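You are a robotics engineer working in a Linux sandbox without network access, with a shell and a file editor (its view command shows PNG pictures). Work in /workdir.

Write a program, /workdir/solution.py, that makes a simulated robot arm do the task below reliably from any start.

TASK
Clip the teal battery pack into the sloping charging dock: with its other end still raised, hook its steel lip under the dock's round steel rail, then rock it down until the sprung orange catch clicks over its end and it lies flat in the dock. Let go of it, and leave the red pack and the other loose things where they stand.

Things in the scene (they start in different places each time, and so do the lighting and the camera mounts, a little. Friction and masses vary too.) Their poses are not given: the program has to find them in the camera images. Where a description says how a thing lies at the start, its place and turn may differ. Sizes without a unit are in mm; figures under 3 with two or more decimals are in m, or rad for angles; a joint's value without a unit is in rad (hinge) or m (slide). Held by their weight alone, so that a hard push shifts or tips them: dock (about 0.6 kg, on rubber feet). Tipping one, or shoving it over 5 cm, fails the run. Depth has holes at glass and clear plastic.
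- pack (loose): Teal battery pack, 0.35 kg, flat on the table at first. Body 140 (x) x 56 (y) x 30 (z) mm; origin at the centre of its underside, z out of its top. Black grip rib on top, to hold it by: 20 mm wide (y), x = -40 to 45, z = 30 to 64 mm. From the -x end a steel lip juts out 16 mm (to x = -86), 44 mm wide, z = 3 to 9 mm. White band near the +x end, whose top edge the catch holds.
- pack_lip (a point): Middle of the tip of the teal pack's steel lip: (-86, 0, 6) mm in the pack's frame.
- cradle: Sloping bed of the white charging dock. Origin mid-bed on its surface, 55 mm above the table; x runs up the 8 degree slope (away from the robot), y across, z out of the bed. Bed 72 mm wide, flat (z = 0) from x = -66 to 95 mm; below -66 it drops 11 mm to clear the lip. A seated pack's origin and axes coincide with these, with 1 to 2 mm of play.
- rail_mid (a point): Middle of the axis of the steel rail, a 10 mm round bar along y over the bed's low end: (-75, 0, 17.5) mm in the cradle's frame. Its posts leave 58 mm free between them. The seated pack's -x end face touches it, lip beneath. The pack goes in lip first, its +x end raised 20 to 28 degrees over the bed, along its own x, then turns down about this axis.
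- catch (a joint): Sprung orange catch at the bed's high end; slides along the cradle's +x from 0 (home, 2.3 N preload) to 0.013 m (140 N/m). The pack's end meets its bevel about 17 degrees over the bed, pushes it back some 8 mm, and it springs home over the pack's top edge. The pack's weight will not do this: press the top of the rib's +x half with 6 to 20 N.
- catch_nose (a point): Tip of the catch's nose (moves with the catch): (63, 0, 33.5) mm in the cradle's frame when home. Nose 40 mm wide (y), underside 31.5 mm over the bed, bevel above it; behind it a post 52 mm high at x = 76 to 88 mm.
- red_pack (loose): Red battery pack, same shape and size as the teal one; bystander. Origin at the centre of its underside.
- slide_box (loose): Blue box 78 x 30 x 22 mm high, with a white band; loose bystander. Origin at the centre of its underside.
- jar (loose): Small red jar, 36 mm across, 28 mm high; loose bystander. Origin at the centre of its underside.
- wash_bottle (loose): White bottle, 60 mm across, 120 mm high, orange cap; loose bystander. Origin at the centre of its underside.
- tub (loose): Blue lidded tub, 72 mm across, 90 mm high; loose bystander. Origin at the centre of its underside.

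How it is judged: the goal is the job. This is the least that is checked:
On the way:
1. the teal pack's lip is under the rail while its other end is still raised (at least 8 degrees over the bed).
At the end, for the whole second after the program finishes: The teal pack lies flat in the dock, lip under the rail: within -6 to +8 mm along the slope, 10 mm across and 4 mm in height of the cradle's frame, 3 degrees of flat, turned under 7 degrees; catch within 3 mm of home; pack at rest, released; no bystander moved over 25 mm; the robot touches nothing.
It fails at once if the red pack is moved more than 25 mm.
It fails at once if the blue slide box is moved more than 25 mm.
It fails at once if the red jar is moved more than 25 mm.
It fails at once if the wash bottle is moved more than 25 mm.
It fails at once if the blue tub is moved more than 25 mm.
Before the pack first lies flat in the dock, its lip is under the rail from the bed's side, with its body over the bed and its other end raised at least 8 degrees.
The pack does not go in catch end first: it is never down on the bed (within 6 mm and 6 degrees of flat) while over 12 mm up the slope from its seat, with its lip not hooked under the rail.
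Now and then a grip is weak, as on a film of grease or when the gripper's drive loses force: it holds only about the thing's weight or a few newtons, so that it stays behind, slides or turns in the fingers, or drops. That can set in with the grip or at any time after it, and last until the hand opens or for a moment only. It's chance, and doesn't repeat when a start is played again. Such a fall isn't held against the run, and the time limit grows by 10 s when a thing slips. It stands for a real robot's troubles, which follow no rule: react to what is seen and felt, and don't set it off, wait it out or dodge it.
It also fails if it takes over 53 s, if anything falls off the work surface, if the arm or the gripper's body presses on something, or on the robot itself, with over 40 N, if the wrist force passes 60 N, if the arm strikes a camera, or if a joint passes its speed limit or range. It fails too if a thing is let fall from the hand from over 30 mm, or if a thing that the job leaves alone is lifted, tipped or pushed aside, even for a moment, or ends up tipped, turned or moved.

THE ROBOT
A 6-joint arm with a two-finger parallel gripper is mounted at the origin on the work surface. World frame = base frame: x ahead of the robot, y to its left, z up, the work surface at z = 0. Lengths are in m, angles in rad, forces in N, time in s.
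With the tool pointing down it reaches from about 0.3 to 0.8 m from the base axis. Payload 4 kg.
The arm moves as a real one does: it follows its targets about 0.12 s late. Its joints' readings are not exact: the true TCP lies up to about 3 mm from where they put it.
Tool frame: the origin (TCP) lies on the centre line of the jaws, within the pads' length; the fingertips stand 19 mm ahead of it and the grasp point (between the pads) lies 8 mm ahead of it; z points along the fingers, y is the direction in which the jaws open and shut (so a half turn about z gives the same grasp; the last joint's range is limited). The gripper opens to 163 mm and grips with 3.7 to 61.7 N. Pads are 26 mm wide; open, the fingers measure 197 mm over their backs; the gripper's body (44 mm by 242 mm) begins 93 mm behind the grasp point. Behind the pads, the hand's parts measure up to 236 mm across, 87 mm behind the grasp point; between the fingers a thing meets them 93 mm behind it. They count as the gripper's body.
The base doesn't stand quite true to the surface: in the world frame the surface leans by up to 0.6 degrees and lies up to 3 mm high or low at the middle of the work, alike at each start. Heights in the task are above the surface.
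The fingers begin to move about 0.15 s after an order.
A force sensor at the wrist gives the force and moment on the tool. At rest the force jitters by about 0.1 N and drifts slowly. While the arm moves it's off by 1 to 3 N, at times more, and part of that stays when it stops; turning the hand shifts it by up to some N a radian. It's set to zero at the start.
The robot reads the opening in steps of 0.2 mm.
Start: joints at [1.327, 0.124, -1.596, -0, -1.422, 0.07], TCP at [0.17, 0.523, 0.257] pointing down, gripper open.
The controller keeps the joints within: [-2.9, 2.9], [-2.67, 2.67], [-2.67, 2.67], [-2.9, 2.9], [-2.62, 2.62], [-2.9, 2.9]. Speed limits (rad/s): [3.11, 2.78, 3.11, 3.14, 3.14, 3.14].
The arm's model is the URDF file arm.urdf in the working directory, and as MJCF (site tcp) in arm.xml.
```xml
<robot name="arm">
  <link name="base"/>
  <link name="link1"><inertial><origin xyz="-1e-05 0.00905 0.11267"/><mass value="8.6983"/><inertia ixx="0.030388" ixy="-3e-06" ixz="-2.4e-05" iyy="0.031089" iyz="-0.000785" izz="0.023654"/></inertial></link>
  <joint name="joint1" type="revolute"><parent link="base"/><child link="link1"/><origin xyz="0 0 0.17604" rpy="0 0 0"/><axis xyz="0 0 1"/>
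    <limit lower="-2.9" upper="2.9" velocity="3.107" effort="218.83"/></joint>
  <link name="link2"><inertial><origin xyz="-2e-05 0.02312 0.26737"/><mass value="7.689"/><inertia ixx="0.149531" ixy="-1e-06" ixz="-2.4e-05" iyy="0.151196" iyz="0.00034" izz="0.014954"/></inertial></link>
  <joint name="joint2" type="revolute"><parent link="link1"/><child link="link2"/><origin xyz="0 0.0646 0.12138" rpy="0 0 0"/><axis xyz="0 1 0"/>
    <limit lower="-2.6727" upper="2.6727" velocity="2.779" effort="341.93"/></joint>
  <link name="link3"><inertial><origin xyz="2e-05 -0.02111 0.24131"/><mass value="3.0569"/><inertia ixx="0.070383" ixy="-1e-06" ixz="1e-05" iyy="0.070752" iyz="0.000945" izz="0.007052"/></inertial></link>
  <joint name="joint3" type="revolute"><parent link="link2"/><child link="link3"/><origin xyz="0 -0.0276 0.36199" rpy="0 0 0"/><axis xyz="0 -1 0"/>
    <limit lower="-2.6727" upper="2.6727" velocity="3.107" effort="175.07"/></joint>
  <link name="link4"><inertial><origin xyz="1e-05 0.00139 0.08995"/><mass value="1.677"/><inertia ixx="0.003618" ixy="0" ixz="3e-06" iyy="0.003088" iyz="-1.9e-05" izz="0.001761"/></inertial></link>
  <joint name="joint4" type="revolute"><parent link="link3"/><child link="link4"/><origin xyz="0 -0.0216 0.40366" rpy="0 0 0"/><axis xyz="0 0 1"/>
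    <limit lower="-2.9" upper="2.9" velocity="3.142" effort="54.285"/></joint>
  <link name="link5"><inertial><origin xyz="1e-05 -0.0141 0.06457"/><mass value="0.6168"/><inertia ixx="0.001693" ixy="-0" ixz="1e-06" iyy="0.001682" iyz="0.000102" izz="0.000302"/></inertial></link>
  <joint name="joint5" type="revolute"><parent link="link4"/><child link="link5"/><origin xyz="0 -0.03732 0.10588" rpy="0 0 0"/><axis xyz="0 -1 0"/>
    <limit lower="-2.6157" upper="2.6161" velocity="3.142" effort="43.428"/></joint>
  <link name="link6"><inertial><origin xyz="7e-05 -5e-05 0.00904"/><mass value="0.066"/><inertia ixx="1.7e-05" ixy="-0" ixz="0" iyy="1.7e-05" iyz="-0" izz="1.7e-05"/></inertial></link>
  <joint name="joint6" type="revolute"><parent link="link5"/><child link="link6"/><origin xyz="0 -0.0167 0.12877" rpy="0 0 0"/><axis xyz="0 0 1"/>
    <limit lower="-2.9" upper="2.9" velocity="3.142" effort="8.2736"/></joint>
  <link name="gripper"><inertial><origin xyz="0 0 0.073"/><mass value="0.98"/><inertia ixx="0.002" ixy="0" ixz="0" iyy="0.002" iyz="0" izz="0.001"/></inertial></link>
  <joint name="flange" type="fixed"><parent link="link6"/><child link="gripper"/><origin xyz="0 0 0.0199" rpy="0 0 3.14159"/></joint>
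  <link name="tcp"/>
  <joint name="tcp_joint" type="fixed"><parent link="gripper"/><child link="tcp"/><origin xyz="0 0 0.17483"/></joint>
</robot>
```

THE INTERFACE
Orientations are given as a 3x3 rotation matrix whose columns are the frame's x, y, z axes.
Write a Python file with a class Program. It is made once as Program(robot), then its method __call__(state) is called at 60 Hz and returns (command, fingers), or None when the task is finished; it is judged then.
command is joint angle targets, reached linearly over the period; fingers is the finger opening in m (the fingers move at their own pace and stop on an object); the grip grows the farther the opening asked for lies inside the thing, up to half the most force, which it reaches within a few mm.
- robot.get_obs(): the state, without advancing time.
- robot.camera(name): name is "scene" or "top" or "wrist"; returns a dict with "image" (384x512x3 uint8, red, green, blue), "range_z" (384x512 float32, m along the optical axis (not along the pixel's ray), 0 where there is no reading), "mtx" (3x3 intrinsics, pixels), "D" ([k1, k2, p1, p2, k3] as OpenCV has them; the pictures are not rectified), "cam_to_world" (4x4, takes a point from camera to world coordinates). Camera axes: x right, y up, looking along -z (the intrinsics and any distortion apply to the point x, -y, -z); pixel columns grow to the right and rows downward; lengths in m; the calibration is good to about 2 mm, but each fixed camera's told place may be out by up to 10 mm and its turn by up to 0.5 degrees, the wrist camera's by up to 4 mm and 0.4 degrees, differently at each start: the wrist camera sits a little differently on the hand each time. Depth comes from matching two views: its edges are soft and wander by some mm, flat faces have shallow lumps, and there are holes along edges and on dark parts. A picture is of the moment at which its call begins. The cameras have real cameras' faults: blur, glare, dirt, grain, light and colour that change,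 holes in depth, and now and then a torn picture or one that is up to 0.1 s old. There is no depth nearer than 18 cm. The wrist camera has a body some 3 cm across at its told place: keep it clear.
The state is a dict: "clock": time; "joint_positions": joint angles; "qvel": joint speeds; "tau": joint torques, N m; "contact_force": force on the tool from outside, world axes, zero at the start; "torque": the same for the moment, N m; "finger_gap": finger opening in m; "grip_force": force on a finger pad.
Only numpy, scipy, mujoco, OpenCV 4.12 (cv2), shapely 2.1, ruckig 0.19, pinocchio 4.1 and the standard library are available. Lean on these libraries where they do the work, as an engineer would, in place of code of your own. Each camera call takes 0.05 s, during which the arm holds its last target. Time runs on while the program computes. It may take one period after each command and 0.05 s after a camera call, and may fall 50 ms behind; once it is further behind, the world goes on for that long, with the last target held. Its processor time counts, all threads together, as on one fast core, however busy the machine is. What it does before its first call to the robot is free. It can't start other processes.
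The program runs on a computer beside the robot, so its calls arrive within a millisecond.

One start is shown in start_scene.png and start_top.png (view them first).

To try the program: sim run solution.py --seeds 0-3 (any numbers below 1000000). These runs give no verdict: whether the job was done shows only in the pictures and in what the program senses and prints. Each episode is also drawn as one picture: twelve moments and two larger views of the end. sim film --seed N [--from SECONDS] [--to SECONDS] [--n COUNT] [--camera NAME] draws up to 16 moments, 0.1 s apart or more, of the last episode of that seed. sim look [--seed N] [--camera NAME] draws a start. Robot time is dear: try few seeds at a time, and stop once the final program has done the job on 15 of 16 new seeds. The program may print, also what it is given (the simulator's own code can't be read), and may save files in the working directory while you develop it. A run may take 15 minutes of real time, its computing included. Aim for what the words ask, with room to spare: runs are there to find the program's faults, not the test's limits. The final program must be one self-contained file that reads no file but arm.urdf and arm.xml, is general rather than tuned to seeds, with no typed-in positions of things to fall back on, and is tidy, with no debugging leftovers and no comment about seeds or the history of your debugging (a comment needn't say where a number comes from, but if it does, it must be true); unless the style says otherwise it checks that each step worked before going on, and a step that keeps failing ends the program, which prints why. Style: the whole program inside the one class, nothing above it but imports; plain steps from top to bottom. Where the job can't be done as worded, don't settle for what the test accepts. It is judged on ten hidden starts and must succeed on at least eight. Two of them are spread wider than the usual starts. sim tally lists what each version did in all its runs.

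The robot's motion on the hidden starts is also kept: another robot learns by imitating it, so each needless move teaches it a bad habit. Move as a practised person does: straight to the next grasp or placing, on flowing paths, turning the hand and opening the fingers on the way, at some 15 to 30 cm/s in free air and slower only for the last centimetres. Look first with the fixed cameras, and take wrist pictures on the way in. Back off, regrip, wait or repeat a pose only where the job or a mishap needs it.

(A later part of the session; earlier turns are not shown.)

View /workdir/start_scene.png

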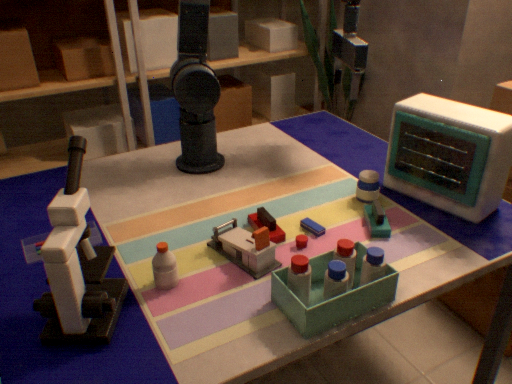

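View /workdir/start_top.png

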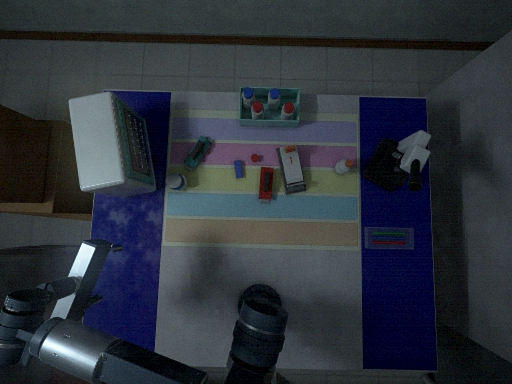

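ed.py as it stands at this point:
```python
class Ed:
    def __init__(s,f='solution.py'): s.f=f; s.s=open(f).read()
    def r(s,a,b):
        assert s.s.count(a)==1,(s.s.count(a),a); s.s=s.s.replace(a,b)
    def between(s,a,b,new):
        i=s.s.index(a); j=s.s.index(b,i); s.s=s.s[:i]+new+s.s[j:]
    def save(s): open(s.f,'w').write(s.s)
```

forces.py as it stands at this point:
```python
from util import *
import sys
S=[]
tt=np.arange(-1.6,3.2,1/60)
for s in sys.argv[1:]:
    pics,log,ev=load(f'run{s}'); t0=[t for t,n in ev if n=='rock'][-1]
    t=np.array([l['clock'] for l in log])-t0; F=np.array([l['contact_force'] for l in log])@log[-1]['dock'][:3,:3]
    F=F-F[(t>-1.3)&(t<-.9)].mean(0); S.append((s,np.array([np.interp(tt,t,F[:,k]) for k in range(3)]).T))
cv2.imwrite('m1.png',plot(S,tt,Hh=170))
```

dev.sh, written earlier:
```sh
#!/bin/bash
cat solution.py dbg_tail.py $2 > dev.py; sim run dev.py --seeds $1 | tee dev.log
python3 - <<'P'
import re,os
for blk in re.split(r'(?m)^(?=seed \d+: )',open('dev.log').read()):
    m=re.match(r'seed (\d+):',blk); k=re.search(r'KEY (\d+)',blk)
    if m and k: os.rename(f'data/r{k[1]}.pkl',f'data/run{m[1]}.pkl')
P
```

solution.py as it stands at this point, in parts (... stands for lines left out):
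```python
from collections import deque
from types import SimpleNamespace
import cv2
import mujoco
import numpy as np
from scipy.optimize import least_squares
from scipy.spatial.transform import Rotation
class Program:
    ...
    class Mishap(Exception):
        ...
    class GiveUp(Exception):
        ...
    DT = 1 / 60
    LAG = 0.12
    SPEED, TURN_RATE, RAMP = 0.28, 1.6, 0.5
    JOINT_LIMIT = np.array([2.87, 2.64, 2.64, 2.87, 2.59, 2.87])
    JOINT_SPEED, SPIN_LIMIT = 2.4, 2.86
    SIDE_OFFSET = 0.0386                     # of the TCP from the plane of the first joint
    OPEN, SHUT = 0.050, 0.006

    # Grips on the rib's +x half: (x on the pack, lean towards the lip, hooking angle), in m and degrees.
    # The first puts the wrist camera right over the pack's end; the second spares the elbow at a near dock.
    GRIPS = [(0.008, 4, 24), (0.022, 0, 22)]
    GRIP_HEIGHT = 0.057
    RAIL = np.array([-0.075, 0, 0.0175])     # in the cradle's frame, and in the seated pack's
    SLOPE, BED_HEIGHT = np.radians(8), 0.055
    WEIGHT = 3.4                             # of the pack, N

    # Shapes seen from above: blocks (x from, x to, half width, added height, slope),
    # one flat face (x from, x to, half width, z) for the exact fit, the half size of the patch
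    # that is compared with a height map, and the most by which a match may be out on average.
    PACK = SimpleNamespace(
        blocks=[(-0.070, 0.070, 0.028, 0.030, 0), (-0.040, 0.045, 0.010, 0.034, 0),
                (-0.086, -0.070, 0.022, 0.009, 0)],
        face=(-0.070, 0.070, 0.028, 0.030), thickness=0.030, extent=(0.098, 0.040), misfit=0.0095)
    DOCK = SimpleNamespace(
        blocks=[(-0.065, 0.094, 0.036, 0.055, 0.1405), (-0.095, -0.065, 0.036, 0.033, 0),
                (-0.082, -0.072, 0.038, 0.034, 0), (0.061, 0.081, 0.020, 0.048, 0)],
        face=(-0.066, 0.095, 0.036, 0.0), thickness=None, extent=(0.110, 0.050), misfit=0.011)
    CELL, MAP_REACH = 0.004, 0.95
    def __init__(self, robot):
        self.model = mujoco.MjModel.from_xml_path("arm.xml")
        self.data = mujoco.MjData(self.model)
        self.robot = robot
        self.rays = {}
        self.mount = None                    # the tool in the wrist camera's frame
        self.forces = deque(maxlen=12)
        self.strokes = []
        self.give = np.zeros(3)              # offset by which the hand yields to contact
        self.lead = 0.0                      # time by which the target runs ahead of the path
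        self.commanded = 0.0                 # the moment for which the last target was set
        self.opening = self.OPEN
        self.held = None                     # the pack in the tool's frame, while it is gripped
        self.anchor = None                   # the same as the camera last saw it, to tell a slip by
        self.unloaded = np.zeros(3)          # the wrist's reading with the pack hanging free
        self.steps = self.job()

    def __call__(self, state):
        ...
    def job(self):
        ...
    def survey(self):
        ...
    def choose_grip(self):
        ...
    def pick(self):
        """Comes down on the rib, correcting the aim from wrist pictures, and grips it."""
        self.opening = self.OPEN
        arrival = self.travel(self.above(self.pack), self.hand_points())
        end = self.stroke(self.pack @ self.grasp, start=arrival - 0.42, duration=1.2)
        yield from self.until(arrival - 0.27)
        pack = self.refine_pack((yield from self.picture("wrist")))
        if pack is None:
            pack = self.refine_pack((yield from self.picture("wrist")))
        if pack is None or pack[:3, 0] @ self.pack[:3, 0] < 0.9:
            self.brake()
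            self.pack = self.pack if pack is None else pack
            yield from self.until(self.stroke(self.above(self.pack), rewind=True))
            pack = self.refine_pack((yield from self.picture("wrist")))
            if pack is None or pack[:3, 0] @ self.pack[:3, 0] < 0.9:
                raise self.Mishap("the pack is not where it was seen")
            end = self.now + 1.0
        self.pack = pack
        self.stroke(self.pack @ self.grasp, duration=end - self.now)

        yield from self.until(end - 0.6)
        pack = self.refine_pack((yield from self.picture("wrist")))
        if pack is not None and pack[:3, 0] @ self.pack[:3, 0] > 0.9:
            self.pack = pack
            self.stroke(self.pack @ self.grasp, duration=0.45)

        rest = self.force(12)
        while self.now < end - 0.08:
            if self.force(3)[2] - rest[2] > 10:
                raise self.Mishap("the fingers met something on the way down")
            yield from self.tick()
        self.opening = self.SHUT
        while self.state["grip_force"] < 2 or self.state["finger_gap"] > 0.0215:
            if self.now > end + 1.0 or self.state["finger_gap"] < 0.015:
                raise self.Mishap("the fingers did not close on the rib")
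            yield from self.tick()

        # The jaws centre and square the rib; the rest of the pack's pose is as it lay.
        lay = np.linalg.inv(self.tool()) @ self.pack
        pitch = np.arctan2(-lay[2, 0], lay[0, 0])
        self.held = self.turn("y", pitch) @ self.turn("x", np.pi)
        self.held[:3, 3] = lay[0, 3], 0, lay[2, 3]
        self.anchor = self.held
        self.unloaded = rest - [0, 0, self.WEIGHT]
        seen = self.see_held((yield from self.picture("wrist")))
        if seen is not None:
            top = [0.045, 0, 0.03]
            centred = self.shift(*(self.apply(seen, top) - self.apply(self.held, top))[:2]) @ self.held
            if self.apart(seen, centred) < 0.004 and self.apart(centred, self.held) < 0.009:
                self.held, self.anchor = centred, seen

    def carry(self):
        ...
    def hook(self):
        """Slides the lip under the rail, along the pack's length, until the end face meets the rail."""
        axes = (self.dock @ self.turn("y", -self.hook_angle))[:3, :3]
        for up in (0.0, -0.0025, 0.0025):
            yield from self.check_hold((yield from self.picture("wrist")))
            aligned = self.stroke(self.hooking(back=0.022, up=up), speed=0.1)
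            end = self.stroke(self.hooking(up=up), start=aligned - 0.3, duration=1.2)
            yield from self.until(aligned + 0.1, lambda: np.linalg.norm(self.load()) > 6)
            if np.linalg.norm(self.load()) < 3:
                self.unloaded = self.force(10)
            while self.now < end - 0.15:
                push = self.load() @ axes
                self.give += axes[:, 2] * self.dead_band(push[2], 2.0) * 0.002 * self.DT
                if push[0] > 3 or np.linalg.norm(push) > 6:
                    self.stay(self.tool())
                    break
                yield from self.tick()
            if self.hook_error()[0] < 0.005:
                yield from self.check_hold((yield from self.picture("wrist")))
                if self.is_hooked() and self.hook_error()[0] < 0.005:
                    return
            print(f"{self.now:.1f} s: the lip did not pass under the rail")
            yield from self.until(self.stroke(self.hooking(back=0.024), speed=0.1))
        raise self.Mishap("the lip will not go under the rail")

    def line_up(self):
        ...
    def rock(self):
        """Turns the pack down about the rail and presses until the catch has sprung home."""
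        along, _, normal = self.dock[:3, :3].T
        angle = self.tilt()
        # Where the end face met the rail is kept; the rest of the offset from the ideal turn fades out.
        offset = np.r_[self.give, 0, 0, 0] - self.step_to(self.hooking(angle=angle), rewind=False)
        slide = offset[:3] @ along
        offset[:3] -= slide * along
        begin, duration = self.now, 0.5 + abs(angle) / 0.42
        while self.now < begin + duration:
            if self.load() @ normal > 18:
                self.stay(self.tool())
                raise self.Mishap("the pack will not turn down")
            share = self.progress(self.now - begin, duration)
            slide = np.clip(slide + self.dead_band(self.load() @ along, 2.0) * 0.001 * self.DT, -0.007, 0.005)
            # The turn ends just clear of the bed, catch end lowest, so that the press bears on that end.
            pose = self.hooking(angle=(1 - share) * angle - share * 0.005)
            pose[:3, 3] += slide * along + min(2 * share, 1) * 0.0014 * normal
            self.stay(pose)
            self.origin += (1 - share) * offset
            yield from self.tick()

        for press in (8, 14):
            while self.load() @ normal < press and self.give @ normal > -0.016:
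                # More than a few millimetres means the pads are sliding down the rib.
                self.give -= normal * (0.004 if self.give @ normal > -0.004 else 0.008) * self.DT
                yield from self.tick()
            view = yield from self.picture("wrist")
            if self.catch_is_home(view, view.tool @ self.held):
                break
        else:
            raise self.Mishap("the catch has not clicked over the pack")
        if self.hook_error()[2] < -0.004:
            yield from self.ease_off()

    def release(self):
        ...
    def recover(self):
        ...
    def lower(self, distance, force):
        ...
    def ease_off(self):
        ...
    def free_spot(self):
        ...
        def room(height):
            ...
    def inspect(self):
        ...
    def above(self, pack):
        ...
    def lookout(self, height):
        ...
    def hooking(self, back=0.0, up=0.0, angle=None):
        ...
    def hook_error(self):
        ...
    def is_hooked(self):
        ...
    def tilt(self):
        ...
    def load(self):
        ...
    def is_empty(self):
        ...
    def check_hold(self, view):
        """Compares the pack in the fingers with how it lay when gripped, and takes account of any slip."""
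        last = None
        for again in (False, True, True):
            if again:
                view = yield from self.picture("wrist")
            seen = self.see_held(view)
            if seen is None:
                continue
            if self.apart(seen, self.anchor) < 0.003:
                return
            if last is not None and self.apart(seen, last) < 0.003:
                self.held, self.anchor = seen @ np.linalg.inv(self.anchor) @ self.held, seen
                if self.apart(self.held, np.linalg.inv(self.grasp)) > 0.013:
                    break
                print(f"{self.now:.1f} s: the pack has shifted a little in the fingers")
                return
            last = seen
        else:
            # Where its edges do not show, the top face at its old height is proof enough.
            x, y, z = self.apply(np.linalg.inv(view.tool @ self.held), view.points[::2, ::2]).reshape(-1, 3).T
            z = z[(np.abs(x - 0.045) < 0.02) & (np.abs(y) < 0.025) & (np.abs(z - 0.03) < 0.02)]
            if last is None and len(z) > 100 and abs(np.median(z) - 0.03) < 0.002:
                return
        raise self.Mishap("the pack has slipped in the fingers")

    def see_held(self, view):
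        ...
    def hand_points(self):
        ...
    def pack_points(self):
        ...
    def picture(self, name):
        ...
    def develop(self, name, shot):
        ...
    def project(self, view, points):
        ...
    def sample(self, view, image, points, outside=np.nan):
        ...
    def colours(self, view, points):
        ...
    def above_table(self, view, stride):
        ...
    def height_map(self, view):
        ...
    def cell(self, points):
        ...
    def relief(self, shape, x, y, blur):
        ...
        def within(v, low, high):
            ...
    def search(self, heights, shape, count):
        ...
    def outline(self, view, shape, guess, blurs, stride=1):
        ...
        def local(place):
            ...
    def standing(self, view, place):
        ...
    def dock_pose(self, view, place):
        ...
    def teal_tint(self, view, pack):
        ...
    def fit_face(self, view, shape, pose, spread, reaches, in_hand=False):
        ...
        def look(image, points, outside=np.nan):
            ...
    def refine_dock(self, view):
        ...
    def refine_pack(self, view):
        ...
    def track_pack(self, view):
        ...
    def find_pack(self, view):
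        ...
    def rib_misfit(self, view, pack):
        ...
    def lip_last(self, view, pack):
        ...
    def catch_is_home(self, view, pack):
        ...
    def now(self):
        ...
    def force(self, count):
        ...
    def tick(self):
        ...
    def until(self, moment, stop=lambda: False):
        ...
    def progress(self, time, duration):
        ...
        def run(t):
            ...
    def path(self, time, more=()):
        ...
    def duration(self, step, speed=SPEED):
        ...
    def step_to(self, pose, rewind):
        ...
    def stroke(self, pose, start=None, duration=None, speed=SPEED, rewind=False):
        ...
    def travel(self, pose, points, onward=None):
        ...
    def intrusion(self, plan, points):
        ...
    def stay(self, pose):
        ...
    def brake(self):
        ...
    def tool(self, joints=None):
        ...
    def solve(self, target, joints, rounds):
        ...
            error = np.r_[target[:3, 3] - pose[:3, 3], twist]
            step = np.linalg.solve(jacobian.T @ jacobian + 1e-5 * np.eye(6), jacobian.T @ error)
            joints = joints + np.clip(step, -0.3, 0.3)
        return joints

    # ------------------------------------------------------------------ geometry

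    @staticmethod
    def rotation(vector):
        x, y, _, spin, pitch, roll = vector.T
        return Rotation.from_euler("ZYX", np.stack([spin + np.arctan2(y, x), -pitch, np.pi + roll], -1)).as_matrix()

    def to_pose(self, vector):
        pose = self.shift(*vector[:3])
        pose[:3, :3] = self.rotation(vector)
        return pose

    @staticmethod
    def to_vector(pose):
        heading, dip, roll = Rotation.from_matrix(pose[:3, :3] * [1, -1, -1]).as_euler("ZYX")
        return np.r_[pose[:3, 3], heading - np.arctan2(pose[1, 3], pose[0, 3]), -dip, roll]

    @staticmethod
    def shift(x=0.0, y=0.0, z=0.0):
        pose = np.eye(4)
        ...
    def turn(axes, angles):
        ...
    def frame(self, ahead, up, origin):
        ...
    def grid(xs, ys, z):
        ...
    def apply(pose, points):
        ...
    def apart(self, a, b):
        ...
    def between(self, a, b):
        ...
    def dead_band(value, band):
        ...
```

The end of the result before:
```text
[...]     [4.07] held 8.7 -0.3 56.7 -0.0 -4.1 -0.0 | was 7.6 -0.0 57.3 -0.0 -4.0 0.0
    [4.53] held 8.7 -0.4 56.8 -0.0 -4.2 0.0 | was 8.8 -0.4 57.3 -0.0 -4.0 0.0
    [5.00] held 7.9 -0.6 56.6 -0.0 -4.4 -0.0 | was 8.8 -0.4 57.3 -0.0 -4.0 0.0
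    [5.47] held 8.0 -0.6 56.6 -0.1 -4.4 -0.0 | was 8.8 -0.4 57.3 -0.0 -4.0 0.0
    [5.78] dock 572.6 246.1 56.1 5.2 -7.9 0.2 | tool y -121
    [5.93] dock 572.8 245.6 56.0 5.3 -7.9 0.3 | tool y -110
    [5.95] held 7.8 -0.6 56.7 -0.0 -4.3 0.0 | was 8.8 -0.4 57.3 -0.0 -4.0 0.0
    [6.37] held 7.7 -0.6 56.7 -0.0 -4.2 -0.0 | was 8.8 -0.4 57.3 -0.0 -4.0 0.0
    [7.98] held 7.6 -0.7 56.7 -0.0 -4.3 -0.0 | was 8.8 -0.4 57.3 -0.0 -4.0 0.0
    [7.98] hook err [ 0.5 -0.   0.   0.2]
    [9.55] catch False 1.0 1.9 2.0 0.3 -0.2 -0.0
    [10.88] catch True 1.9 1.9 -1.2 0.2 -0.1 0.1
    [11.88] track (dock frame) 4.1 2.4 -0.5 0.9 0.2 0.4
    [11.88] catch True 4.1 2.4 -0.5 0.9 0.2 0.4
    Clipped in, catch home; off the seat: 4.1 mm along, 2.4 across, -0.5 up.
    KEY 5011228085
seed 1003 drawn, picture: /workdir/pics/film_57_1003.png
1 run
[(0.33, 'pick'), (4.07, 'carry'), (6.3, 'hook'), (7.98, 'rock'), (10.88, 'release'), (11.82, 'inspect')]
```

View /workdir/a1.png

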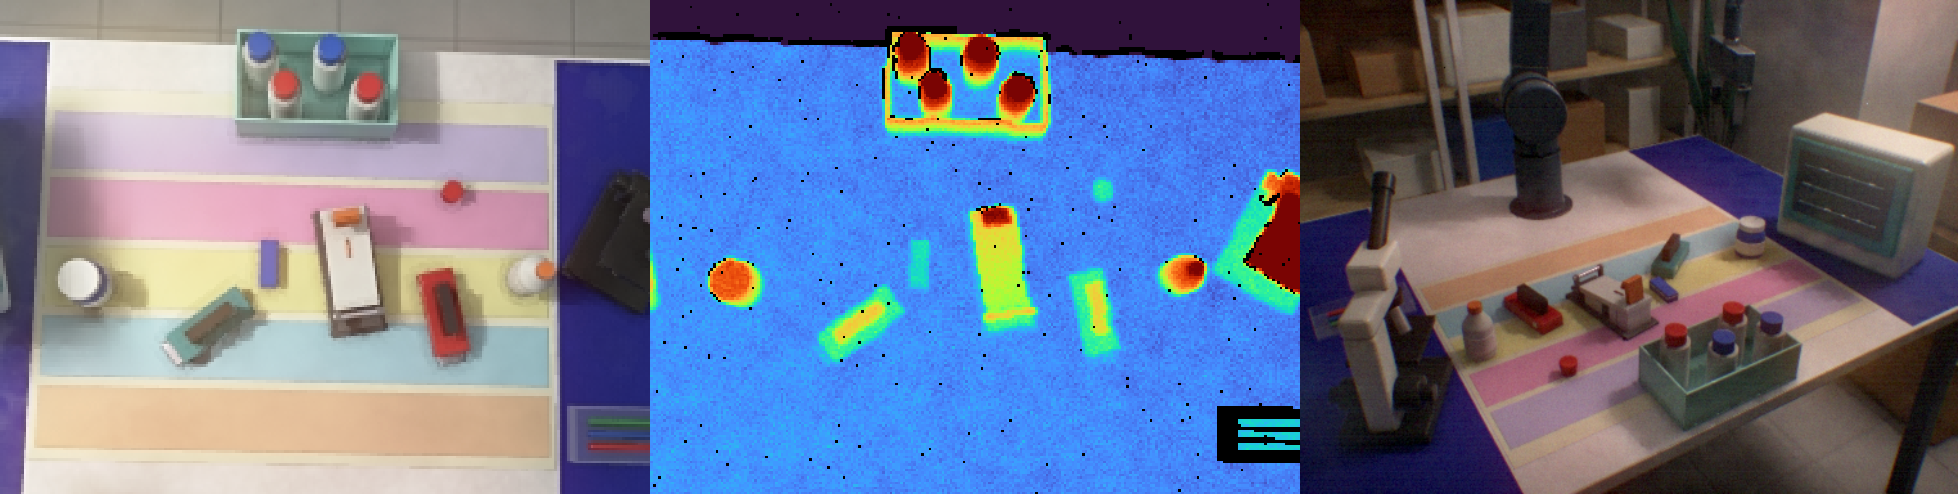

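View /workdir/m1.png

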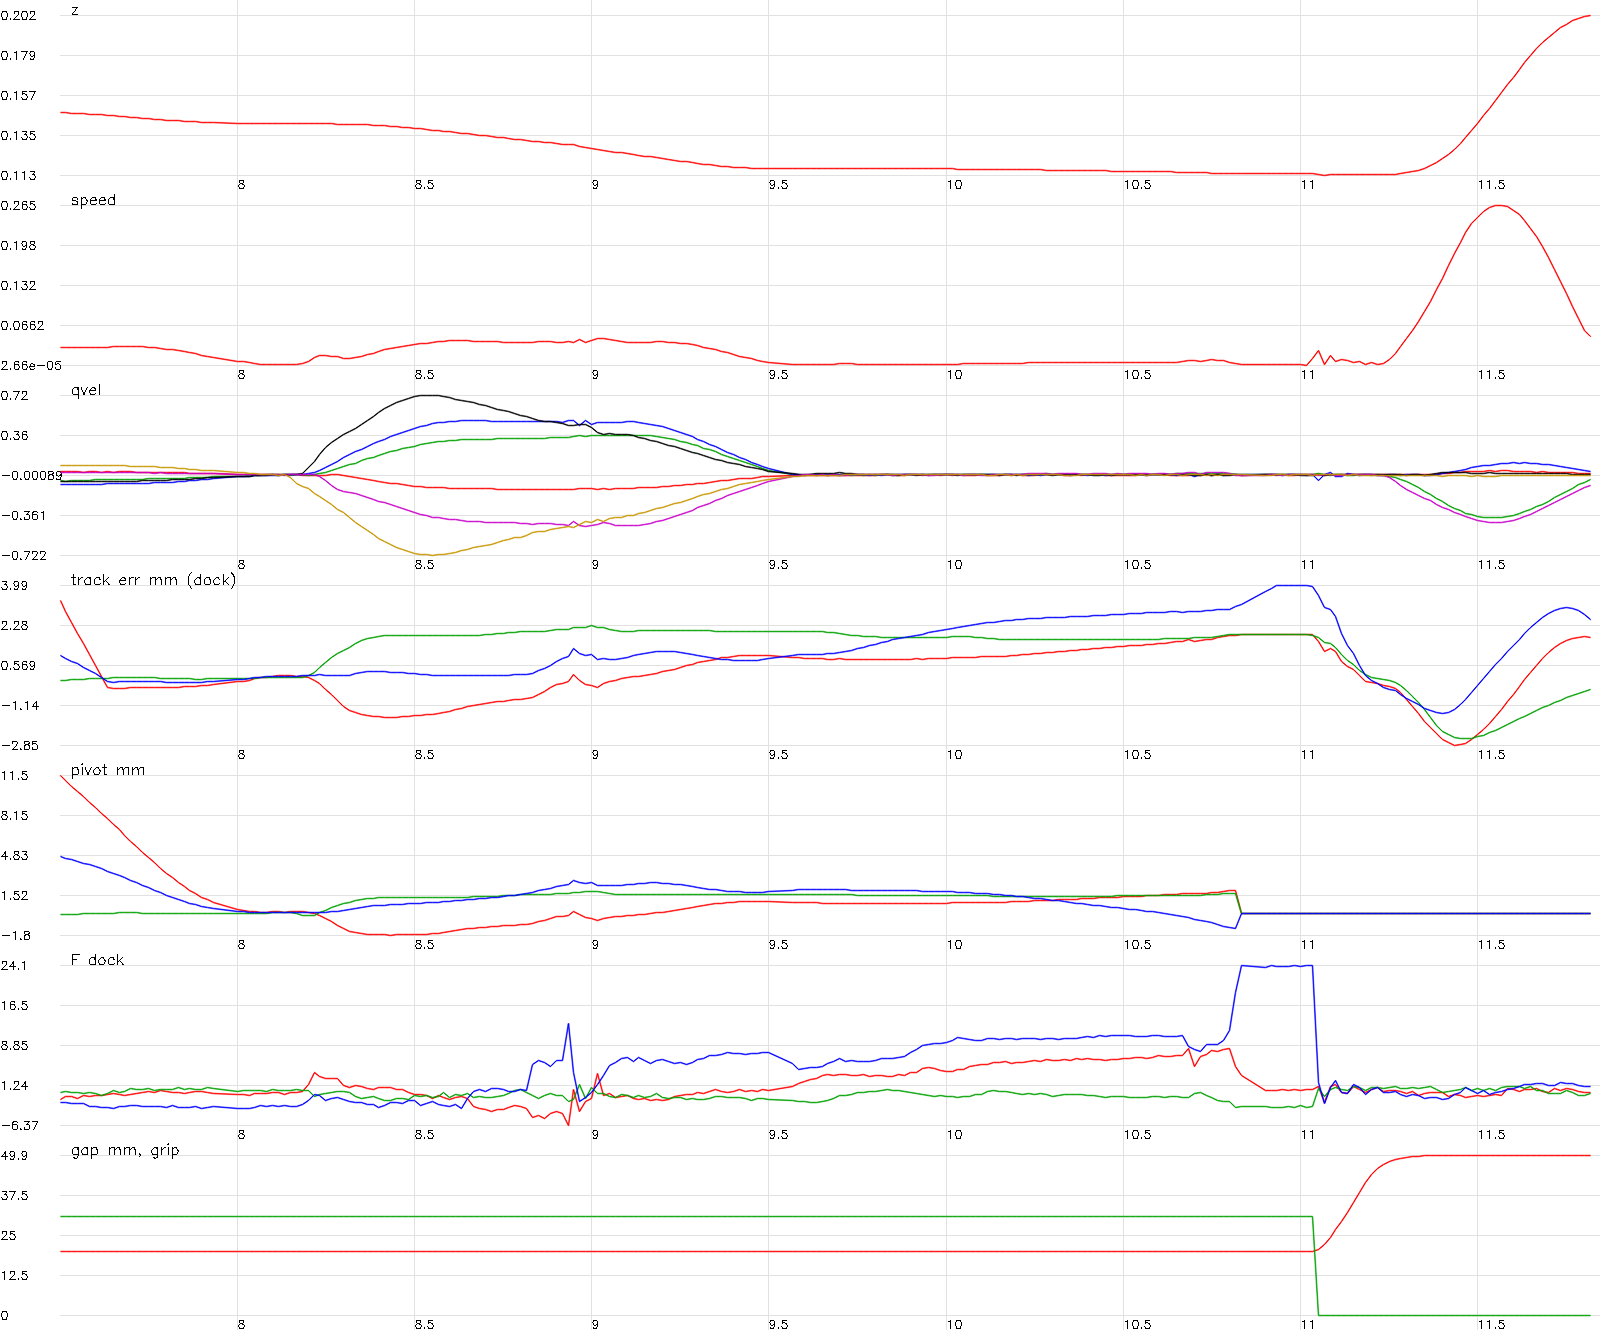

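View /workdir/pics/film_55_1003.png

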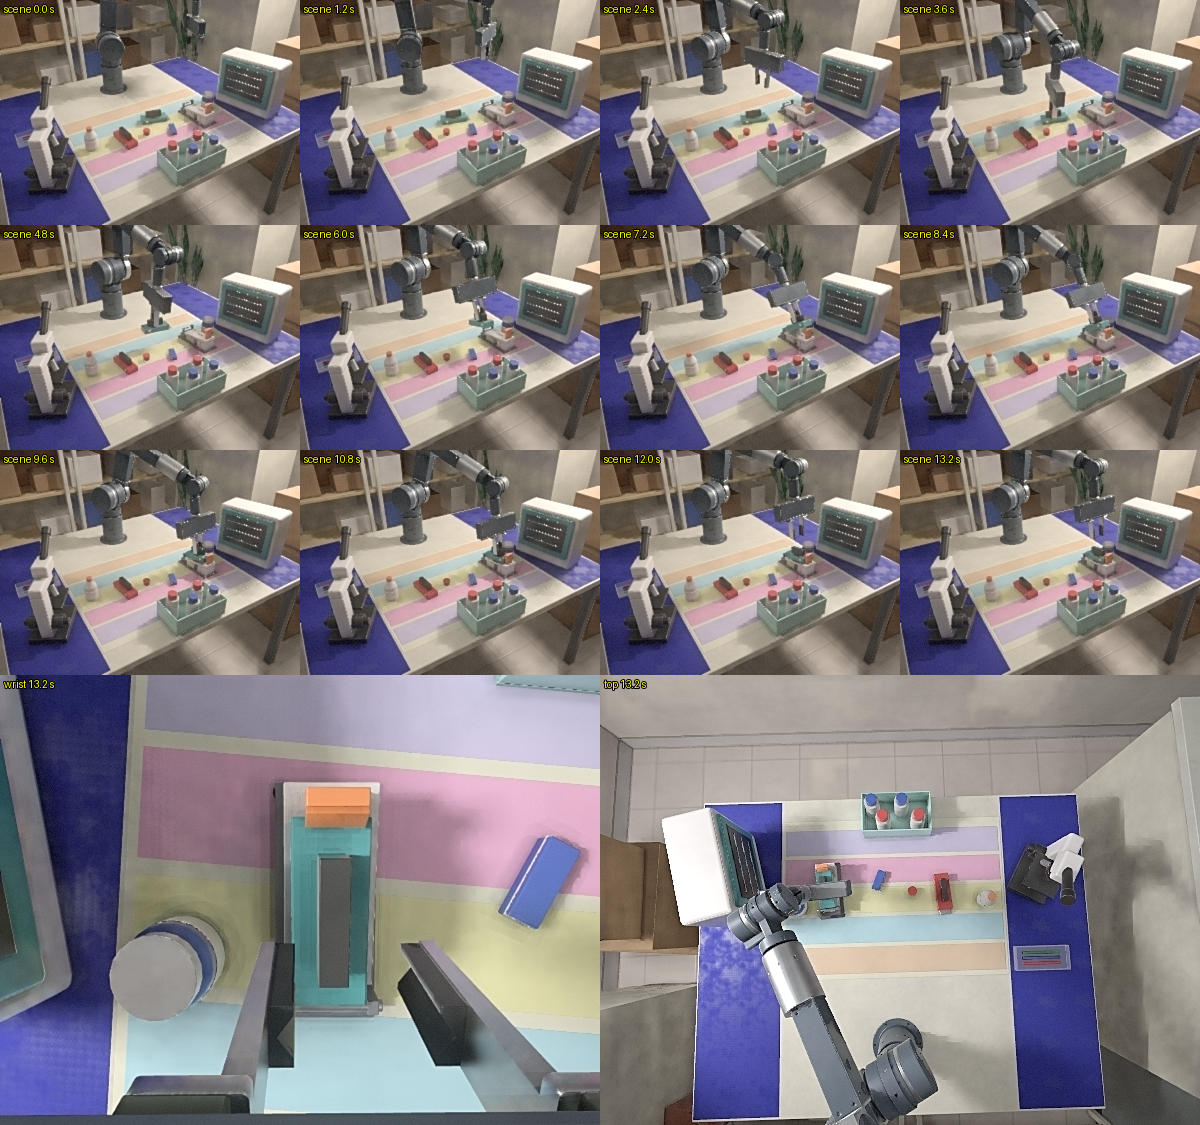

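```bash
cd /workdir; python3 - <<'E'
from ed import Ed
e=Ed()
e.r('''            if max(tints) > 0:
''','''            # The light's colour shifts both packs alike, so one is judged against the other if it can be.
            if max(tints) > 0 or np.ptp(tints) > 0.15:
''')
e.r("self.teal_tint(view, pack) < -0.02","self.teal_tint(view, pack) < -0.1")
e.r('"""Above zero for a teal pack, below for a red one."""','"""High for a teal pack, low for a red one; zero for grey."""')
e.r("green - red > 0.06 *","green - red > 0.05 *")
e.r("(0.008, 4, 24)","(0.018, 6, 24)")
e.r("The first puts the wrist camera right over","The first puts the wrist camera over")
e.r('''                # More than a few millimetres means the pads are sliding down the rib.
                self.give -= normal * (0.004 if self.give @ normal > -0.004 else 0.008) * self.DT
''','''                # A hand that sinks below the seat has its pads sliding down the rib.
                self.give -= normal * (0.0035 if self.hook_error()[2] > -0.003 else 0.007) * self.DT
''')
e.r("self.give @ normal > -0.016","self.give @ normal > -0.018")
e.save()
E
for s in 1001 1003 15; do ./dev.sh $s | grep -v -e gap -e drawn; done; python3 forces.py 1001 1003 15; OMP_NUM_THREADS=1 python3 kin.py | cut -c1-150 | grep -v '^[0-9.]* s:'
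```

View /workdir/m1.png

```text
seed 1001: ran (11.82 s, 0.14 s of it while the program computed)
  peaks (forces smoothed over 0.04 s; joint_speed as a share of its limit): {'wrist_N': 11.32, 'joint_speed': 0.61}
  printed:
    [2.46] pack 460.7 143.9 2.4 -51.1 0.6 -0.1
    [2.91] pack 461.3 143.8 2.3 -51.5 0.6 -0.1
    [3.77] held 18.1 1.6 56.9 0.1 -6.6 -0.0 | was 18.2 -0.0 57.3 -0.0 -6.0 0.0
    [4.24] held 18.2 1.7 57.2 -0.0 -6.2 0.0 | was 18.4 1.6 57.4 -0.0 -6.0 0.0
    [4.71] held 18.1 1.6 57.0 -0.0 -6.4 -0.0 | was 18.4 1.6 57.4 -0.0 -6.0 0.0
    [5.22] dock 558.4 -82.2 56.2 10.6 -7.6 0.2 | tool y 127
    [5.38] dock 558.7 -82.7 56.2 10.7 -7.6 0.1 | tool y 111
    [5.39] held 18.1 1.5 57.2 0.0 -6.2 0.0 | was 18.4 1.6 57.4 -0.0 -6.0 0.0
    [5.81] held 19.2 1.7 57.0 0.0 -6.4 -0.0 | was 18.4 1.6 57.4 -0.0 -6.0 0.0
    [7.39] held 17.9 1.6 57.0 -0.0 -6.5 0.0 | was 18.4 1.6 57.4 -0.0 -6.0 0.0
    [7.39] hook err [ 0.7 -0.3  0.1  0.6]
    [9.53] catch True -0.0 -0.0 0.1 -0.0 0.3 -0.0
    [10.53] track (dock frame) 0.4 0.1 0.1 -0.2 -0.1 0.2
    [10.53] catch True 0.4 0.1 0.1 -0.2 -0.1 0.2
    Clipped in, catch home; off the seat: 0.4 mm along, 0.1 across, 0.1 up.
    KEY 5052886453
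1 run
seed 1003: ran (13.49 s, 0.12 s of it while the program computed)
  peaks (forces smoothed over 0.04 s; joint_speed as a share of its limit): {'wrist_N': 15.64, 'joint_speed': 0.61}
  printed:
    [2.76] pack 481.0 28.4 0.4 -106.9 0.2 -0.1
    [3.21] pack 480.9 27.3 0.3 -106.7 0.1 -0.1
    [4.09] held 19.8 -0.3 56.8 -0.0 -6.2 -0.0 | was 17.6 -0.0 57.3 -0.0 -6.0 0.0
    [4.58] held 17.6 -0.4 56.7 -0.0 -6.3 -0.0 | was 19.9 -0.3 57.5 -0.0 -6.0 0.0
    [5.06] held 17.7 -0.5 56.9 -0.0 -6.1 -0.0 | was 19.9 -0.3 57.5 -0.0 -6.0 0.0
    [5.53] held 17.7 -0.4 56.7 0.0 -6.4 -0.0 | was 19.9 -0.3 57.5 -0.0 -6.0 0.0
    [5.79] dock 572.8 246.1 56.1 5.2 -7.8 0.3 | tool y -122
    [5.94] dock 572.9 245.6 56.0 5.1 -7.8 0.3 | tool y -111
    [5.96] held 17.7 -0.5 56.8 -0.0 -6.4 -0.0 | was 19.9 -0.3 57.5 -0.0 -6.0 0.0
    [6.38] held 17.5 -0.5 56.5 -0.0 -6.7 -0.0 | was 19.9 -0.3 57.5 -0.0 -6.0 0.0
    [7.89] held 17.8 -0.6 56.7 -0.0 -6.4 -0.0 | was 19.9 -0.3 57.5 -0.0 -6.0 0.0
    [7.89] hook err [ 0.5 -0.   0.   0.2]
    [9.46] catch False 1.1 1.9 2.0 0.3 -0.2 -0.1
    [11.19] catch True 1.8 1.9 -1.4 0.2 -0.0 0.1
    [12.19] track (dock frame) 4.9 2.2 -0.6 1.0 -0.0 0.2
    [12.19] catch True 4.9 2.2 -0.6 1.0 -0.0 0.2
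    Clipped in, catch home; off the seat: 4.9 mm along, 2.2 across, -0.6 up.
    KEY 5065801228
1 run
seed 15: ran (13.6 s, 0.13 s of it while the program computed)
  peaks (forces smoothed over 0.04 s; joint_speed as a share of its limit): {'wrist_N': 9.74, 'joint_speed': 0.4}
  printed:
    [3.67] pack 462.1 -263.9 4.5 -121.1 0.6 -0.1
    [4.12] pack 461.5 -265.2 4.3 -121.1 0.6 -0.1
    [4.98] held 18.5 -4.3 57.1 -0.1 -6.3 0.0 | was 17.9 -0.0 57.3 -0.0 -6.0 0.0
    [5.45] held 19.1 -4.5 57.1 -0.0 -6.2 -0.0 | was 18.6 -4.4 57.4 -0.0 -6.0 0.0
    [5.93] held 17.5 -4.6 57.0 -0.0 -6.3 0.0 | was 18.6 -4.4 57.4 -0.0 -6.0 0.0
    [6.40] held 17.6 -4.6 57.0 -0.0 -6.3 -0.0 | was 18.6 -4.4 57.4 -0.0 -6.0 0.0
    [6.97] dock 460.8 200.6 62.1 -13.0 -7.4 0.2 | tool y -141
    [7.12] dock 460.3 200.7 61.8 -13.1 -7.4 0.3 | tool y -116
    [7.13] held 17.9 -4.6 57.1 -0.0 -6.2 -0.0 | was 18.6 -4.4 57.4 -0.0 -6.0 0.0
    [7.55] held 17.6 -4.7 57.1 -0.0 -6.2 -0.0 | was 18.6 -4.4 57.4 -0.0 -6.0 0.0
    [9.10] held 17.4 -4.6 56.9 -0.0 -6.6 -0.0 | was 18.6 -4.4 57.4 -0.0 -6.0 0.0
    [9.10] hook err [ 0.5  0.1 -0.   0.6]
    [11.30] catch True -0.6 -0.4 -0.5 -0.0 0.4 -0.1
    [12.30] track (dock frame) 1.5 0.5 -0.4 -0.4 0.2 0.1
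    [12.30] catch True 1.5 0.5 -0.4 -0.4 0.2 0.1
    Clipped in, catch home; off the seat: 1.5 mm along, 0.5 across, -0.4 up.
    KEY 5080251525
1 run
[[ 8.6667  0.      0.      0.7142]
 [10.6583  0.      0.      1.5749]
 [11.8683  0.      0.0112  2.2518]
 [13.3667  0.      0.0269  2.4   ]]
```

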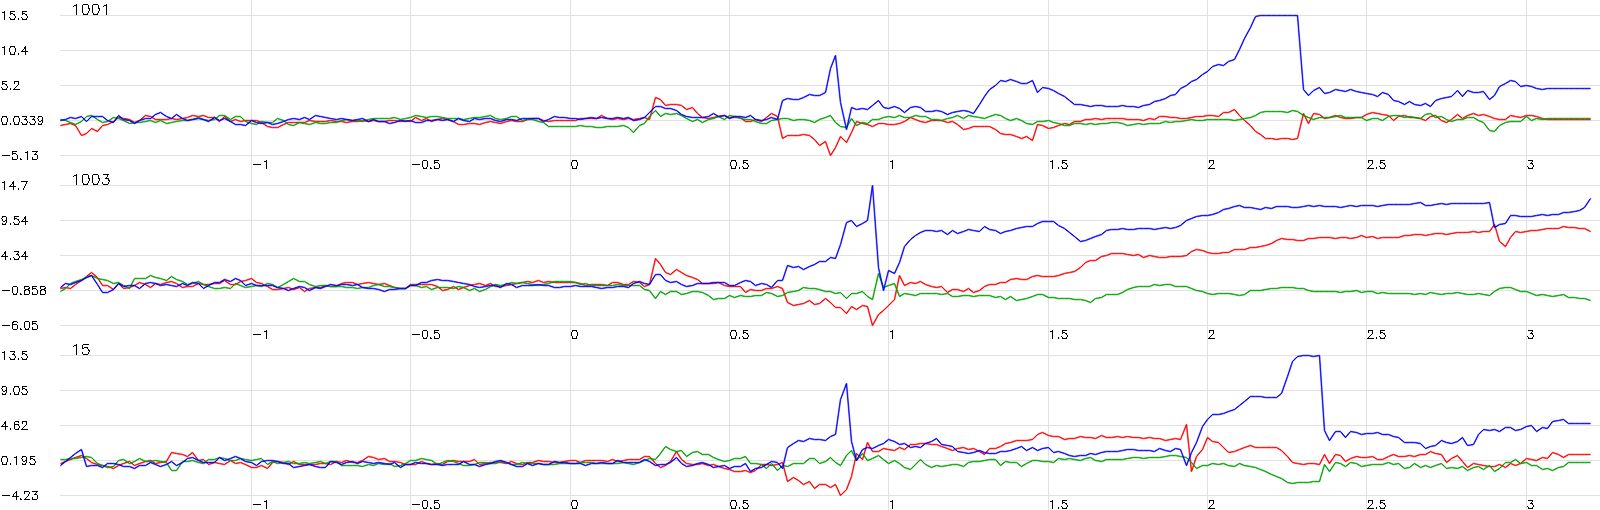

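```bash
cd /workdir; python3 - <<'E'
from ed import Ed
e=Ed()
e.between("        self.anchor = self.held\n        self.unloaded","    def carry",'''        self.unloaded = rest - [0, 0, self.WEIGHT]
        seen = self.see_held((yield from self.picture("wrist")))
        if seen is not None and abs(seen[1, 3]) < 0.007:
            self.held[1, 3] = seen[1, 3]     # the camera's sideways error, which its view of the dock shares
        self.sightings = [self.apply(self.held, self.FRONT)[:2]]

''')
e.r('''        self.anchor = None                   # the same as the camera last saw it, to tell a slip by
''','''        self.sightings = []                  # where the held pack's front was seen, (x, y) in the tool's frame
''')
e.r('''    SLOPE, BED_HEIGHT''','''    FRONT = np.array([0.055, 0, 0.030])      # middle of what the wrist camera sees of the held pack's top
    SLOPE, BED_HEIGHT''')
e.between('''        """Compares the pack in the fingers''','''                if self.apart(self.held, np.linalg.inv(self.grasp))''','''        """Measures the pack in the fingers, and takes account of any slip."""
        last = None
        for again in (False, True, True):
            if again:
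                view = yield from self.picture("wrist")
            seen = self.see_held(view)
            if seen is None:
                continue
            front, was = self.apply(seen, self.FRONT)[:2], self.apply(self.held, self.FRONT)[:2]
            if np.linalg.norm(front - was) < 0.004 and self.apart(seen, self.shift(*front - was) @ self.held) < 0.0035:
                self.sightings.append(front)
                self.held[:2, 3] += np.median(self.sightings[-5:], 0) - was
                return
            if last is not None and self.apart(seen, last) < 0.003:
                self.held, self.sightings = seen, [front]
''')
e.r('''            slide = np.clip(slide + self.dead_band(self.load() @ along, 2.0) * 0.001 * self.DT, -0.007, 0.005)
''','''            # The end face is kept against the rail with about a newton.
            slide = np.clip(slide + (self.load() @ along - 1.0) * 0.0012 * self.DT, -0.007, 0.005)
''')
e.r("self.dead_band(push[2], 2.0)","(push[2] - np.clip(push[2], -2, 2))")
i=e.s.index("\n    @staticmethod\n    def dead_band"); e.s=e.s[:i]
e.save()
E
awk 'length>120{print FNR}' solution.py; for s in 1003 1002 7; do ./dev.sh $s | grep -v -e gap -e drawn; done; python3 forces.py 1003 1002 7
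```

View /workdir/m1.png

```text
seed 1003: ran (15.49 s, 0.16 s of it while the program computed)
  peaks (forces smoothed over 0.04 s; joint_speed as a share of its limit): {'wrist_N': 14.1, 'joint_speed': 0.61}
  printed:
    [2.79] pack 481.0 28.4 0.4 -106.8 0.2 -0.1
    [3.24] pack 480.8 27.5 0.3 -106.6 0.1 -0.1
    [4.12] held 19.7 -0.3 56.6 -0.0 -6.4 -0.0 | was 17.6 -0.0 57.3 -0.0 -6.0 0.0
    [4.59] held False | was 17.6 -0.3 57.3 -0.0 -6.0 0.0
    4.6 s: the pack has left the fingers
    [5.24] found (dock frame) -124.7 -209.9 -38.9 -110.7 -3.0 -7.8
    [5.24] track (dock frame) -124.7 -209.9 -38.9 -110.7 -3.0 -7.8
    [5.56] pack 478.5 27.9 0.4 -106.1 0.2 -0.0
    [6.01] pack 477.6 27.5 0.4 -106.0 0.2 -0.1
    [6.88] held 17.8 -0.3 56.8 0.0 -6.2 -0.0 | was 17.9 -0.0 57.2 -0.0 -6.0 0.0
    [7.34] held 20.0 -0.3 56.6 -0.0 -6.3 -0.0 | was 17.9 -0.3 57.2 -0.0 -6.0 0.0
    [7.83] held 18.2 -0.4 56.8 -0.0 -6.1 -0.0 | was 19.0 -0.3 57.3 -0.0 -6.0 0.0
    [8.29] held 17.8 -0.5 56.5 -0.0 -6.5 -0.0 | was 18.2 -0.3 57.2 -0.0 -6.0 0.0
    [8.56] dock 572.6 245.9 56.1 5.1 -7.9 0.3 | tool y -123
    [8.71] dock 572.8 245.6 56.0 5.3 -7.8 0.2 | tool y -111
    [8.72] held 18.1 -0.6 56.7 -0.0 -6.2 -0.0 | was 18.1 -0.4 57.2 -0.0 -6.0 0.0
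    [9.14] held 17.9 -0.4 56.6 0.0 -6.4 -0.0 | was 18.2 -0.5 57.2 -0.0 -6.0 0.0
    [10.68] held 18.0 -0.5 56.6 -0.0 -6.3 -0.0 | was 18.2 -0.5 57.2 -0.0 -6.0 0.0
    [10.68] hook err [1.2 0.2 0.1 0.8]
    [12.24] catch False -0.4 1.6 1.1 0.1 0.0 0.0
    [13.19] catch True -0.2 -0.1 -0.3 -0.0 0.3 0.0
    [14.19] track (dock frame) 0.9 0.4 -0.1 0.2 0.0 0.2
    [14.19] catch True 0.9 0.4 -0.1 0.2 0.0 0.2
    Clipped in, catch home; off the seat: 0.9 mm along, 0.4 across, -0.1 up.
    KEY 5161471578
1 run
seed 1002: ran (12.42 s, 0.13 s of it while the program computed)
  peaks (forces smoothed over 0.04 s; joint_speed as a share of its limit): {'wrist_N': 8.44, 'joint_speed': 0.63}
  printed:
    [2.73] pack 563.9 124.4 6.1 -93.1 0.6 -0.2
    [3.18] pack 564.2 122.5 6.0 -93.5 0.6 -0.2
    [4.05] held 17.9 -0.8 56.9 -0.0 -6.7 -0.0 | was 18.1 -0.0 57.2 -0.0 -6.0 0.0
    [4.52] held 18.1 -0.8 57.2 0.0 -6.2 -0.0 | was 18.1 -0.8 57.2 -0.0 -6.0 0.0
    [5.00] held 18.0 -0.9 57.0 -0.0 -6.5 0.0 | was 18.1 -0.8 57.2 -0.0 -6.0 0.0
    [5.47] held 18.0 -0.9 56.9 -0.0 -6.7 0.0 | was 18.2 -0.8 57.2 -0.0 -6.0 0.0
    [5.90] dock 598.6 -227.6 59.3 -3.0 -7.4 0.3 | tool y 133
    [6.05] dock 598.6 -227.9 59.4 -3.1 -7.5 0.6 | tool y 114
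    [6.07] held 18.1 -0.7 57.1 -0.0 -6.2 0.0 | was 18.2 -0.9 57.2 -0.0 -6.0 0.0
    [6.48] held 19.9 -1.0 57.2 -0.0 -6.2 0.0 | was 18.2 -0.8 57.2 -0.0 -6.0 0.0
    [8.08] held 18.1 -0.9 57.2 0.0 -6.3 -0.0 | was 18.3 -0.9 57.3 -0.0 -6.0 0.0
    [8.08] hook err [ 0.6 -0.1  0.   0.2]
    [10.12] catch True -0.3 -0.3 0.7 0.0 0.2 -0.0
    [11.12] track (dock frame) 0.2 -0.4 0.7 0.3 0.1 0.1
    [11.12] catch True 0.2 -0.4 0.7 0.3 0.1 0.1
    Clipped in, catch home; off the seat: 0.2 mm along, -0.4 across, 0.7 up.
    KEY 5183994782
1 run
seed 7: ran (12.63 s, 0.12 s of it while the program computed)
  peaks (forces smoothed over 0.04 s; joint_speed as a share of its limit): {'wrist_N': 8.88, 'joint_speed': 0.61}
  printed:
    [2.77] pack 445.9 -14.7 3.9 -170.6 0.1 -0.5
    [3.22] pack 445.0 -15.3 3.8 -170.6 0.1 -0.4
    [4.10] held 16.0 -2.0 57.2 -0.1 -6.2 0.0 | was 17.3 -0.0 57.3 -0.0 -6.0 0.0
    [4.57] held 16.1 -2.0 57.1 0.0 -6.1 0.0 | was 17.3 -1.9 57.3 -0.0 -6.0 0.0
    [5.03] held 16.1 -1.8 57.1 -0.0 -6.1 0.0 | was 16.7 -1.9 57.2 -0.0 -6.0 0.0
    [5.50] held 16.0 -2.1 57.2 -0.0 -6.1 0.0 | was 16.2 -1.9 57.2 -0.0 -6.0 0.0
    [6.10] dock 613.6 -158.3 57.5 -7.5 -7.5 0.1 | tool y 111
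    [6.25] dock 613.7 -158.6 57.7 -7.3 -7.5 0.3 | tool y 109
    [6.27] held 16.0 -1.9 57.0 -0.0 -6.3 0.0 | was 16.1 -1.9 57.2 -0.0 -6.0 0.0
    [6.70] held 15.9 -1.9 57.0 -0.0 -6.4 0.0 | was 16.2 -1.9 57.2 -0.0 -6.0 0.0
    [8.22] held 16.0 -2.2 56.9 -0.0 -6.4 0.0 | was 16.1 -1.9 57.2 -0.0 -6.0 0.0
    [8.22] hook err [0.5 0.  0.  0.1]
    [10.33] catch True -1.0 -0.1 0.6 0.0 0.2 -0.0
    [11.33] track (dock frame) 1.0 -0.1 0.3 0.2 0.1 0.1
    [11.33] catch True 1.0 -0.1 0.3 0.2 0.1 0.1
    Clipped in, catch home; off the seat: 1.0 mm along, -0.1 across, 0.3 up.
    KEY 5198680270
1 run
```

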